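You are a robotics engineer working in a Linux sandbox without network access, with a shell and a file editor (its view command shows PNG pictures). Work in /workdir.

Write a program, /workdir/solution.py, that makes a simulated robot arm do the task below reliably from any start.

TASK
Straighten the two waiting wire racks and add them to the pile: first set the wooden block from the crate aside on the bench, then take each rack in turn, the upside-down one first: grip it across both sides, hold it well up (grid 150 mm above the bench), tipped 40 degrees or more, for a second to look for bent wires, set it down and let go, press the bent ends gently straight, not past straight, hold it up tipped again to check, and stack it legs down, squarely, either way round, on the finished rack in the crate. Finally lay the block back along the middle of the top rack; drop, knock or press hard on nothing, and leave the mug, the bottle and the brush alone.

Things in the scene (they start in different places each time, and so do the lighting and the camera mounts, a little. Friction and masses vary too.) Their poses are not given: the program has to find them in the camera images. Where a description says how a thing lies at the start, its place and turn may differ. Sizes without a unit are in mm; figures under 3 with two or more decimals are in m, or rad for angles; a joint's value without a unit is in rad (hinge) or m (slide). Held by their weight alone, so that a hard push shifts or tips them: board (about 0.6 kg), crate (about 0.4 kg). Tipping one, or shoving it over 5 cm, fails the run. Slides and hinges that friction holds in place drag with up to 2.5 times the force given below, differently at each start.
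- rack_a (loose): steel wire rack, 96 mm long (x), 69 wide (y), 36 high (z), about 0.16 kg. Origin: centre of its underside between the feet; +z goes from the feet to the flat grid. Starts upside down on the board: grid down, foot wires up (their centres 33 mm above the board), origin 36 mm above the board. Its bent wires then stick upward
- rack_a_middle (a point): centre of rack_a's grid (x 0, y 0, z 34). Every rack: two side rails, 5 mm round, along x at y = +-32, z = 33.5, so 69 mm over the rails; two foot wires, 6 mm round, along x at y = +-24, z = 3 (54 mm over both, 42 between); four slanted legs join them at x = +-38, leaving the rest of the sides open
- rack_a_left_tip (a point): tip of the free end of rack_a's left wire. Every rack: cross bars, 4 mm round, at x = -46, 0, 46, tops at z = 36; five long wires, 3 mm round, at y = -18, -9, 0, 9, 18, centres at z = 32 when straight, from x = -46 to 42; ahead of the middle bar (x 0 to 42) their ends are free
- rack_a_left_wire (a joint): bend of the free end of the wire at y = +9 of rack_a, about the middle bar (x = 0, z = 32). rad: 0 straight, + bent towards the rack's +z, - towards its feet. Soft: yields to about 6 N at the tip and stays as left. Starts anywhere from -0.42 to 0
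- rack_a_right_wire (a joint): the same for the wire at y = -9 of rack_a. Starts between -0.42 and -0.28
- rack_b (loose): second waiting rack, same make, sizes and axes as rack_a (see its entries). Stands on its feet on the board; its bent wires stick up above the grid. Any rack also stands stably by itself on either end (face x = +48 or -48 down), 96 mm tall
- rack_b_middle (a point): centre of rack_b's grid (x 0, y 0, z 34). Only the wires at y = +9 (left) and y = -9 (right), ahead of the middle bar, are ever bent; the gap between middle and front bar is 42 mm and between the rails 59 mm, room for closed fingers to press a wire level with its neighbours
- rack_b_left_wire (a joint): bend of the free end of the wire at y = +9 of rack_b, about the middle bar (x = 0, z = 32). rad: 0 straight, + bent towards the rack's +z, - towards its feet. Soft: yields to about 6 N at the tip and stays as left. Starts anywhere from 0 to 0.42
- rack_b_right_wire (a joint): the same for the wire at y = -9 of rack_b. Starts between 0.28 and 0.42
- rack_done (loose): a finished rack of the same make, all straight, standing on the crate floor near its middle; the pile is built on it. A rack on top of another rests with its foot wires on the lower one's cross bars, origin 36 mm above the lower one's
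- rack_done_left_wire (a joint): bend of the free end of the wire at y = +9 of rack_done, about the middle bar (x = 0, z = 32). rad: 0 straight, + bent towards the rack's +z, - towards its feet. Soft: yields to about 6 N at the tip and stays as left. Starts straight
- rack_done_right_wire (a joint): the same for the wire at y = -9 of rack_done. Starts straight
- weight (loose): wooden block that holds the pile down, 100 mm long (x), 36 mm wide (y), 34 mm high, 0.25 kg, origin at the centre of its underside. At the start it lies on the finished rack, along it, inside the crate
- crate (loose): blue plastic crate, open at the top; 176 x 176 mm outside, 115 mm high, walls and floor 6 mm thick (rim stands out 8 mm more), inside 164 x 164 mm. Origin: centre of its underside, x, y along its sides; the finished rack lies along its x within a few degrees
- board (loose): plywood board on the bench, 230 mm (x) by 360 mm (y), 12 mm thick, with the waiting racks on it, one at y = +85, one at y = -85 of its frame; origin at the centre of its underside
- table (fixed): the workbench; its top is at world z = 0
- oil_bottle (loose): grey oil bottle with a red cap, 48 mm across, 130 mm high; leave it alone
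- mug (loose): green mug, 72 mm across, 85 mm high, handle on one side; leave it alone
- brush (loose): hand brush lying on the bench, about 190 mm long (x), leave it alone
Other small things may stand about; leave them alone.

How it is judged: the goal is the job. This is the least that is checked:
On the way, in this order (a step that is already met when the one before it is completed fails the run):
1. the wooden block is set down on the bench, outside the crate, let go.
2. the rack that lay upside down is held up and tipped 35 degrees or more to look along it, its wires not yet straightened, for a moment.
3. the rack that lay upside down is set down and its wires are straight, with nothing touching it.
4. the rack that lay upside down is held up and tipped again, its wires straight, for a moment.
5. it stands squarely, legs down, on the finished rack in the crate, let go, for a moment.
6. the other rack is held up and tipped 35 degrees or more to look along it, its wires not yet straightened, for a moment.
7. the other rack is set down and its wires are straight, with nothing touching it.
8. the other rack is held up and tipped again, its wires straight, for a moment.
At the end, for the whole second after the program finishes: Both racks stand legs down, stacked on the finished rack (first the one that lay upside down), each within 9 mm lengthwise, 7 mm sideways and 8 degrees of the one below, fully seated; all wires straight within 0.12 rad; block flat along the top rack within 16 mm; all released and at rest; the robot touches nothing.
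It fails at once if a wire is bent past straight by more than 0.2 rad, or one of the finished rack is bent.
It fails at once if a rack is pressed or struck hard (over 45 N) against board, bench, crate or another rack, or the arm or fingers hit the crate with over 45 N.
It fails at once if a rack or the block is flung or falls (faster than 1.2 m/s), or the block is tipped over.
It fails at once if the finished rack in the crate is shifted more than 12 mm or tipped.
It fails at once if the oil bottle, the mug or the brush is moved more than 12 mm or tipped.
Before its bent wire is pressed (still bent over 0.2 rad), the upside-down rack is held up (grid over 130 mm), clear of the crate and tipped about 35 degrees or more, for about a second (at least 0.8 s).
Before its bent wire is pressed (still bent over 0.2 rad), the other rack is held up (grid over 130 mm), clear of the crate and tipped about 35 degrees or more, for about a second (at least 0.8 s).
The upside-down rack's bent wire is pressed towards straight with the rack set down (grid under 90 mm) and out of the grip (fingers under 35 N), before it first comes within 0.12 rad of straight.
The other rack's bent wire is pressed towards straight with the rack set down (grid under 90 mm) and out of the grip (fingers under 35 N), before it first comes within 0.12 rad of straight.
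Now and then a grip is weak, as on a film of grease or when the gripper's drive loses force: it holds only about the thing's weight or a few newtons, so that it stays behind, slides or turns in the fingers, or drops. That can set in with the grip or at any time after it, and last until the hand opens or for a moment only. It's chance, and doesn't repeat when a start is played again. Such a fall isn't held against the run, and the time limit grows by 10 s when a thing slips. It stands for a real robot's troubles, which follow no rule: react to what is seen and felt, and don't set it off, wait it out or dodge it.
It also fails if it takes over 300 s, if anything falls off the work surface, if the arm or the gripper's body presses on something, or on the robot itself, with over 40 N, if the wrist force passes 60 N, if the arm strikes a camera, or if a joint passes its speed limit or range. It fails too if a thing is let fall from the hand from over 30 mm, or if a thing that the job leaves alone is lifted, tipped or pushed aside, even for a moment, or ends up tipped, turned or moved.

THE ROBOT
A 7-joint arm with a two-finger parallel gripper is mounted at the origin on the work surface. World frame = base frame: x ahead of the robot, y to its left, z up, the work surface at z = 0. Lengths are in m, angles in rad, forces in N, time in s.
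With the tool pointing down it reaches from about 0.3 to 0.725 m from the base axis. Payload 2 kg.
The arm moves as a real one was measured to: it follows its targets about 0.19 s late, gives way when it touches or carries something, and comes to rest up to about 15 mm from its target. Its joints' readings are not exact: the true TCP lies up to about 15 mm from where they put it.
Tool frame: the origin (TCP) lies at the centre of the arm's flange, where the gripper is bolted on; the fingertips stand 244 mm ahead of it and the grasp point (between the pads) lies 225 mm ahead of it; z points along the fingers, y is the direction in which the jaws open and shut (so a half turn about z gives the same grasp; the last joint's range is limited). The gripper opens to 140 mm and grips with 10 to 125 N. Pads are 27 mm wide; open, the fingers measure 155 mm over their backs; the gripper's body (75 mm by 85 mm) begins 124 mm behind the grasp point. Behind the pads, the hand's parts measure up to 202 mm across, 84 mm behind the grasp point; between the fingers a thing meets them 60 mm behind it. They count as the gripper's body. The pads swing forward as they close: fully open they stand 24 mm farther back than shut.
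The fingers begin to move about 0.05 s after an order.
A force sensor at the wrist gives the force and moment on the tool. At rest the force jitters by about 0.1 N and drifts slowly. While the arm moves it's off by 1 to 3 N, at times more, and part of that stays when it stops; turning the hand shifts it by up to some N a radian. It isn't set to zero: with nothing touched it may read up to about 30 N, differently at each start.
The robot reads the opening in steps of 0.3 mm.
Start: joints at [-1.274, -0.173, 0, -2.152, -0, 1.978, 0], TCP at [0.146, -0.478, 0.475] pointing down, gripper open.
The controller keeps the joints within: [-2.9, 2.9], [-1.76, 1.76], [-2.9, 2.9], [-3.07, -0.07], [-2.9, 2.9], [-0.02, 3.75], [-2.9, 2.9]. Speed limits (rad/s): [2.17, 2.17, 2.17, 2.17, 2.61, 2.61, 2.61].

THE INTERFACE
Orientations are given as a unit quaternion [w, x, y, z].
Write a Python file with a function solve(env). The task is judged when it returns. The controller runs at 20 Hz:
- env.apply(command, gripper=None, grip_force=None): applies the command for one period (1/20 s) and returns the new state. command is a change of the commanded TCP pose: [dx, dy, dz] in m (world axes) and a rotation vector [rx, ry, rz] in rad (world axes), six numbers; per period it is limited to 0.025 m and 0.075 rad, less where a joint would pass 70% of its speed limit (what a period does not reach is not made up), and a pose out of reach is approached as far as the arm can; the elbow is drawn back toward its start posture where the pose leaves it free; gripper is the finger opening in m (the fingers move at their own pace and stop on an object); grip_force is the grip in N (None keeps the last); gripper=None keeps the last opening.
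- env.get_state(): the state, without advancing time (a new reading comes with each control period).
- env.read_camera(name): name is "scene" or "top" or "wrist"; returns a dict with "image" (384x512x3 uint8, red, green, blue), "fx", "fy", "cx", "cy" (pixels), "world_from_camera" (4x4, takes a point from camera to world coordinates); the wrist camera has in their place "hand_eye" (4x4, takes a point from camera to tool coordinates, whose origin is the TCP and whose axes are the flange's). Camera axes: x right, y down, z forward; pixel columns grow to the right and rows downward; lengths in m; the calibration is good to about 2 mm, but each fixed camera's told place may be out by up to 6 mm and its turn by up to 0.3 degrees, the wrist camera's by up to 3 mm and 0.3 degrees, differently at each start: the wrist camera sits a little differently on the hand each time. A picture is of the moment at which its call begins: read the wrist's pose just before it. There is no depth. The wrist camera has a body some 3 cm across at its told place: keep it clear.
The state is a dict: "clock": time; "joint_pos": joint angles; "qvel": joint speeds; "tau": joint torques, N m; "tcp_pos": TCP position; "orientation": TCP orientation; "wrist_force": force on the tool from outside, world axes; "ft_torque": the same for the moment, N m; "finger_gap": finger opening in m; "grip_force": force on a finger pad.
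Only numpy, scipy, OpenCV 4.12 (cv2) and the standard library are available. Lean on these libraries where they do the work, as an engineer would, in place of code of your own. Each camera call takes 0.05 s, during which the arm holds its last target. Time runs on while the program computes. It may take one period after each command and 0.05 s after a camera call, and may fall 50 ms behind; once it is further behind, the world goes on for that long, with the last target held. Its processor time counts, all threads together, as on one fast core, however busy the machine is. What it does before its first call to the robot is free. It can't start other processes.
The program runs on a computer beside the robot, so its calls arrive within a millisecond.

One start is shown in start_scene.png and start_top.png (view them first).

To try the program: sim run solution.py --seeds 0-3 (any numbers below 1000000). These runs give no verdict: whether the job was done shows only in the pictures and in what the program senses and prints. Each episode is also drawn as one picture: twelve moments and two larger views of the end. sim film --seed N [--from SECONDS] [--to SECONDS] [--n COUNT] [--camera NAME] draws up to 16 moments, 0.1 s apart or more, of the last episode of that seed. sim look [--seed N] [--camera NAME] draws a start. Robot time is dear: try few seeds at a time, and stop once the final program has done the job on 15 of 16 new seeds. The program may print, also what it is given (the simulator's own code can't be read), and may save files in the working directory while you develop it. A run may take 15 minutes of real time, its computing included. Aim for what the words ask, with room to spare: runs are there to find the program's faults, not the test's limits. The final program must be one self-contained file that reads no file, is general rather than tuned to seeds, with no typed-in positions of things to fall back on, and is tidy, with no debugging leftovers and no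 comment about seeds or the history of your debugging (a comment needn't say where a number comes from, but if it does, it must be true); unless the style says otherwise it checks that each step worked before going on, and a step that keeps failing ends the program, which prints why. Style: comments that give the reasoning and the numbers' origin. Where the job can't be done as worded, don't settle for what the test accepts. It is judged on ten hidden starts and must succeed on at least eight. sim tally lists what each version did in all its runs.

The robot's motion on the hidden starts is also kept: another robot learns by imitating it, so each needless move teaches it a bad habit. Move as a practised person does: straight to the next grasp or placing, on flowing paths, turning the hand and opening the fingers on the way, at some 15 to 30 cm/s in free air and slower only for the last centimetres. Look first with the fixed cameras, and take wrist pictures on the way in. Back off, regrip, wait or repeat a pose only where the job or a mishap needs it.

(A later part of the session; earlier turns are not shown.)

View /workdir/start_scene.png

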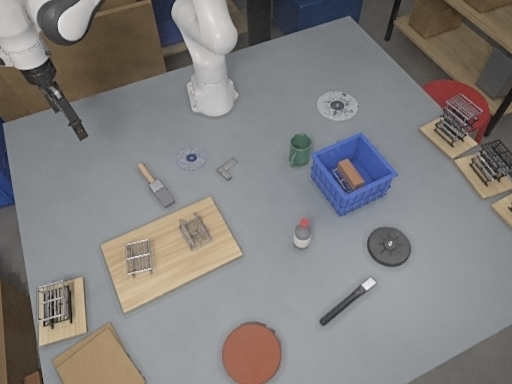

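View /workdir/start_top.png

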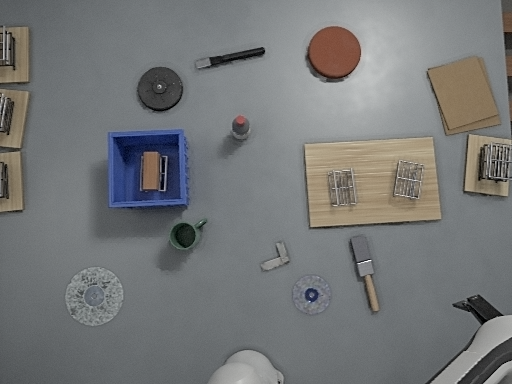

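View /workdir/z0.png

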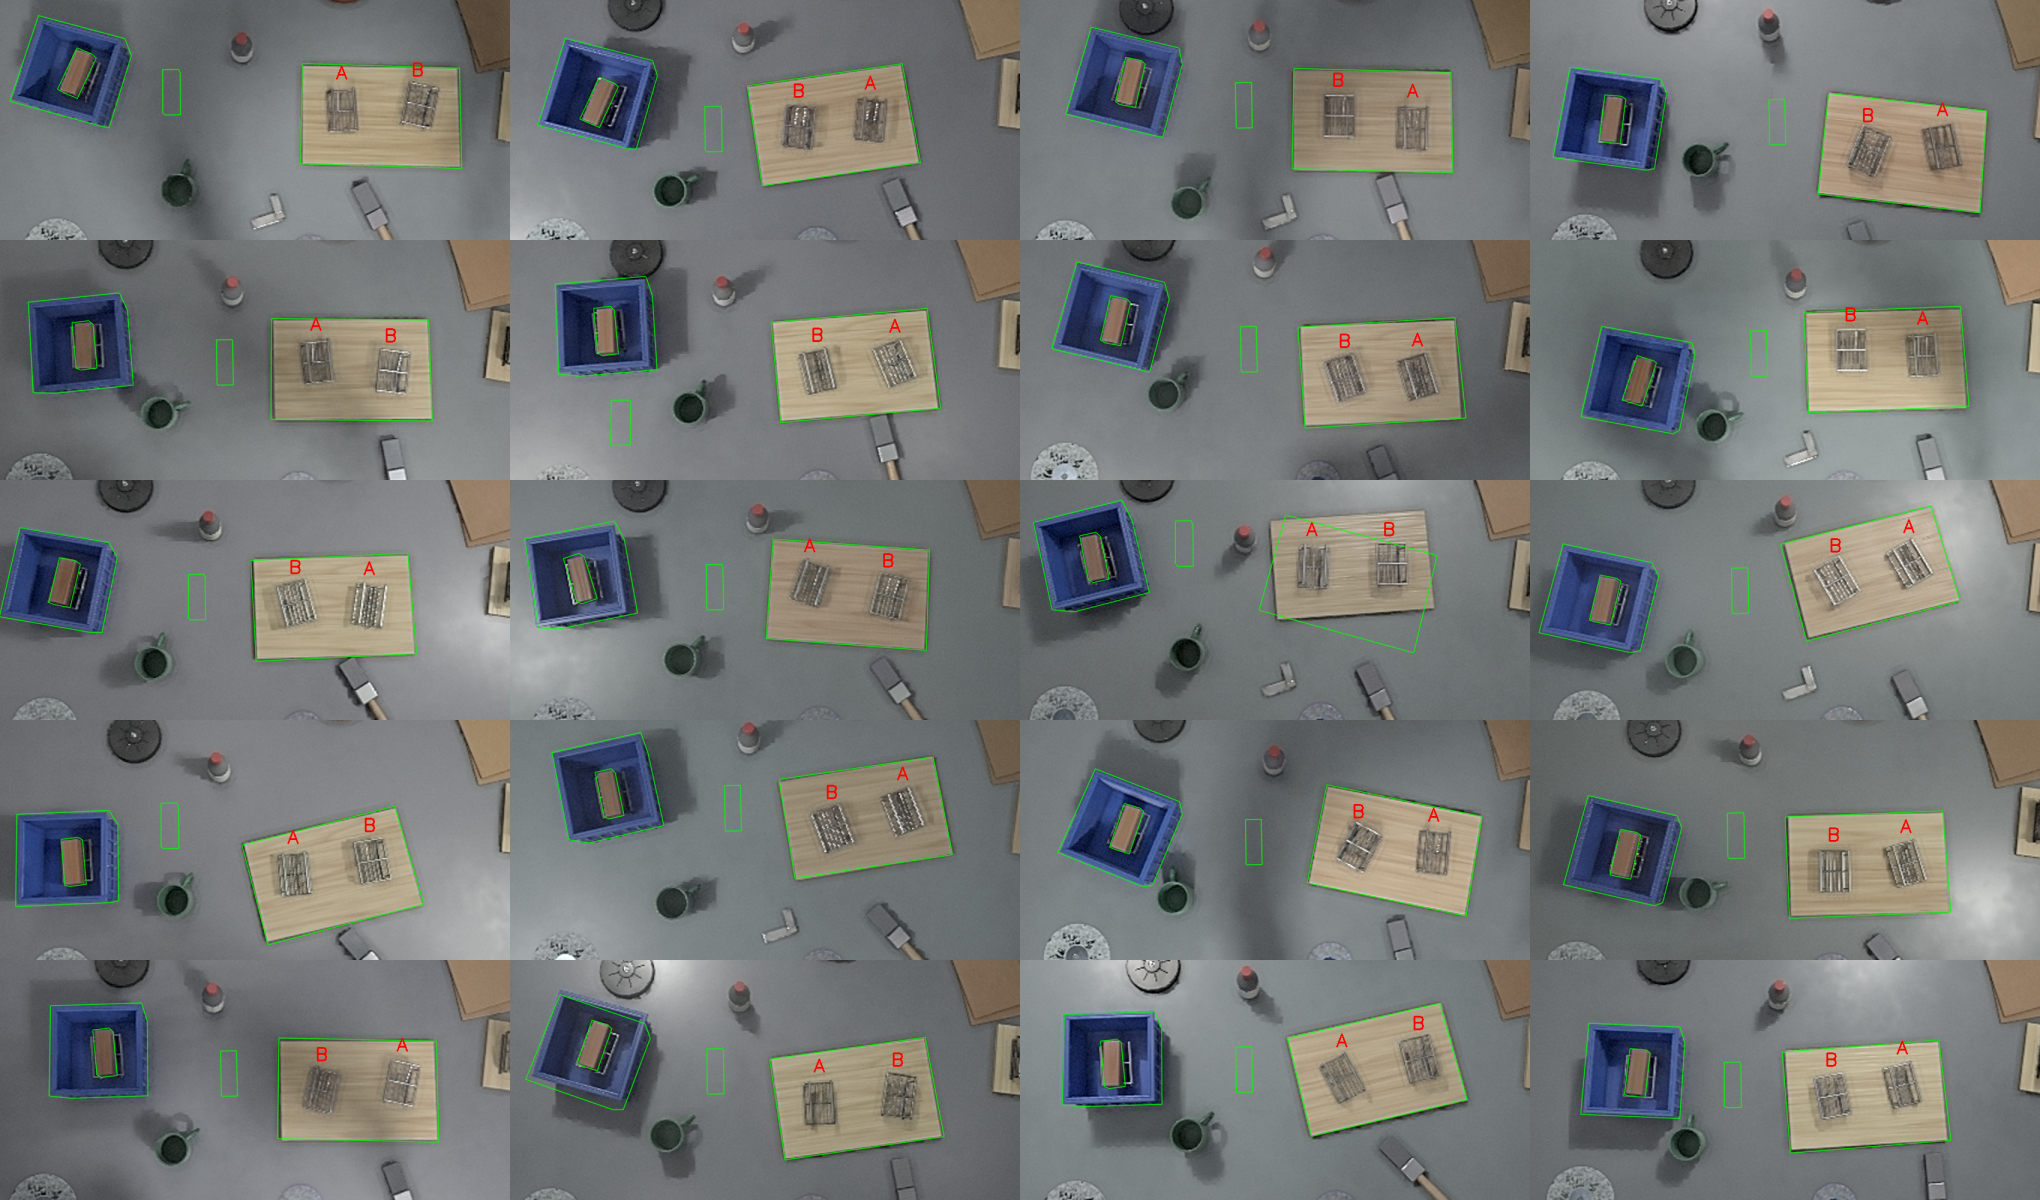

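```bash
cd /workdir; cat > dev/a7.py <<'E'
import pickle
from full import *
d=pickle.load(open('data/start_1_1145.pkl','rb'))
out=[]
for seed in (14,25,39,21,5,13):
    r=dict(d['top']);r['image']=cv2.imread('looks/top_%d.png'%seed)[:,:,::-1]
    top=View(r,r['world_from_camera'])
    g=lambda a:np.dstack([np.clip(a,0,255).astype(np.uint8)]*3)
    out.append(np.hstack([a[90:250,50:480] for a in (r['image'][:,:,::-1],g(128+3*top.warmth),g(top.wood()*255),g(top.steel()*255))]))
    print(seed,np.median(top.warmth),np.median(top.grey))
cv2.imwrite('z.png',cv2.resize(np.vstack(out),None,fx=1.2,fy=1.2))
E
python3 dev/a7.py
```

View /workdir/z.png

```text
14 -5.0 108.618996
25 -7.0 121.32001
39 -5.0 107.445
21 -5.0 106.331
5 -6.0 110.559
13 -6.0 109.31999
```

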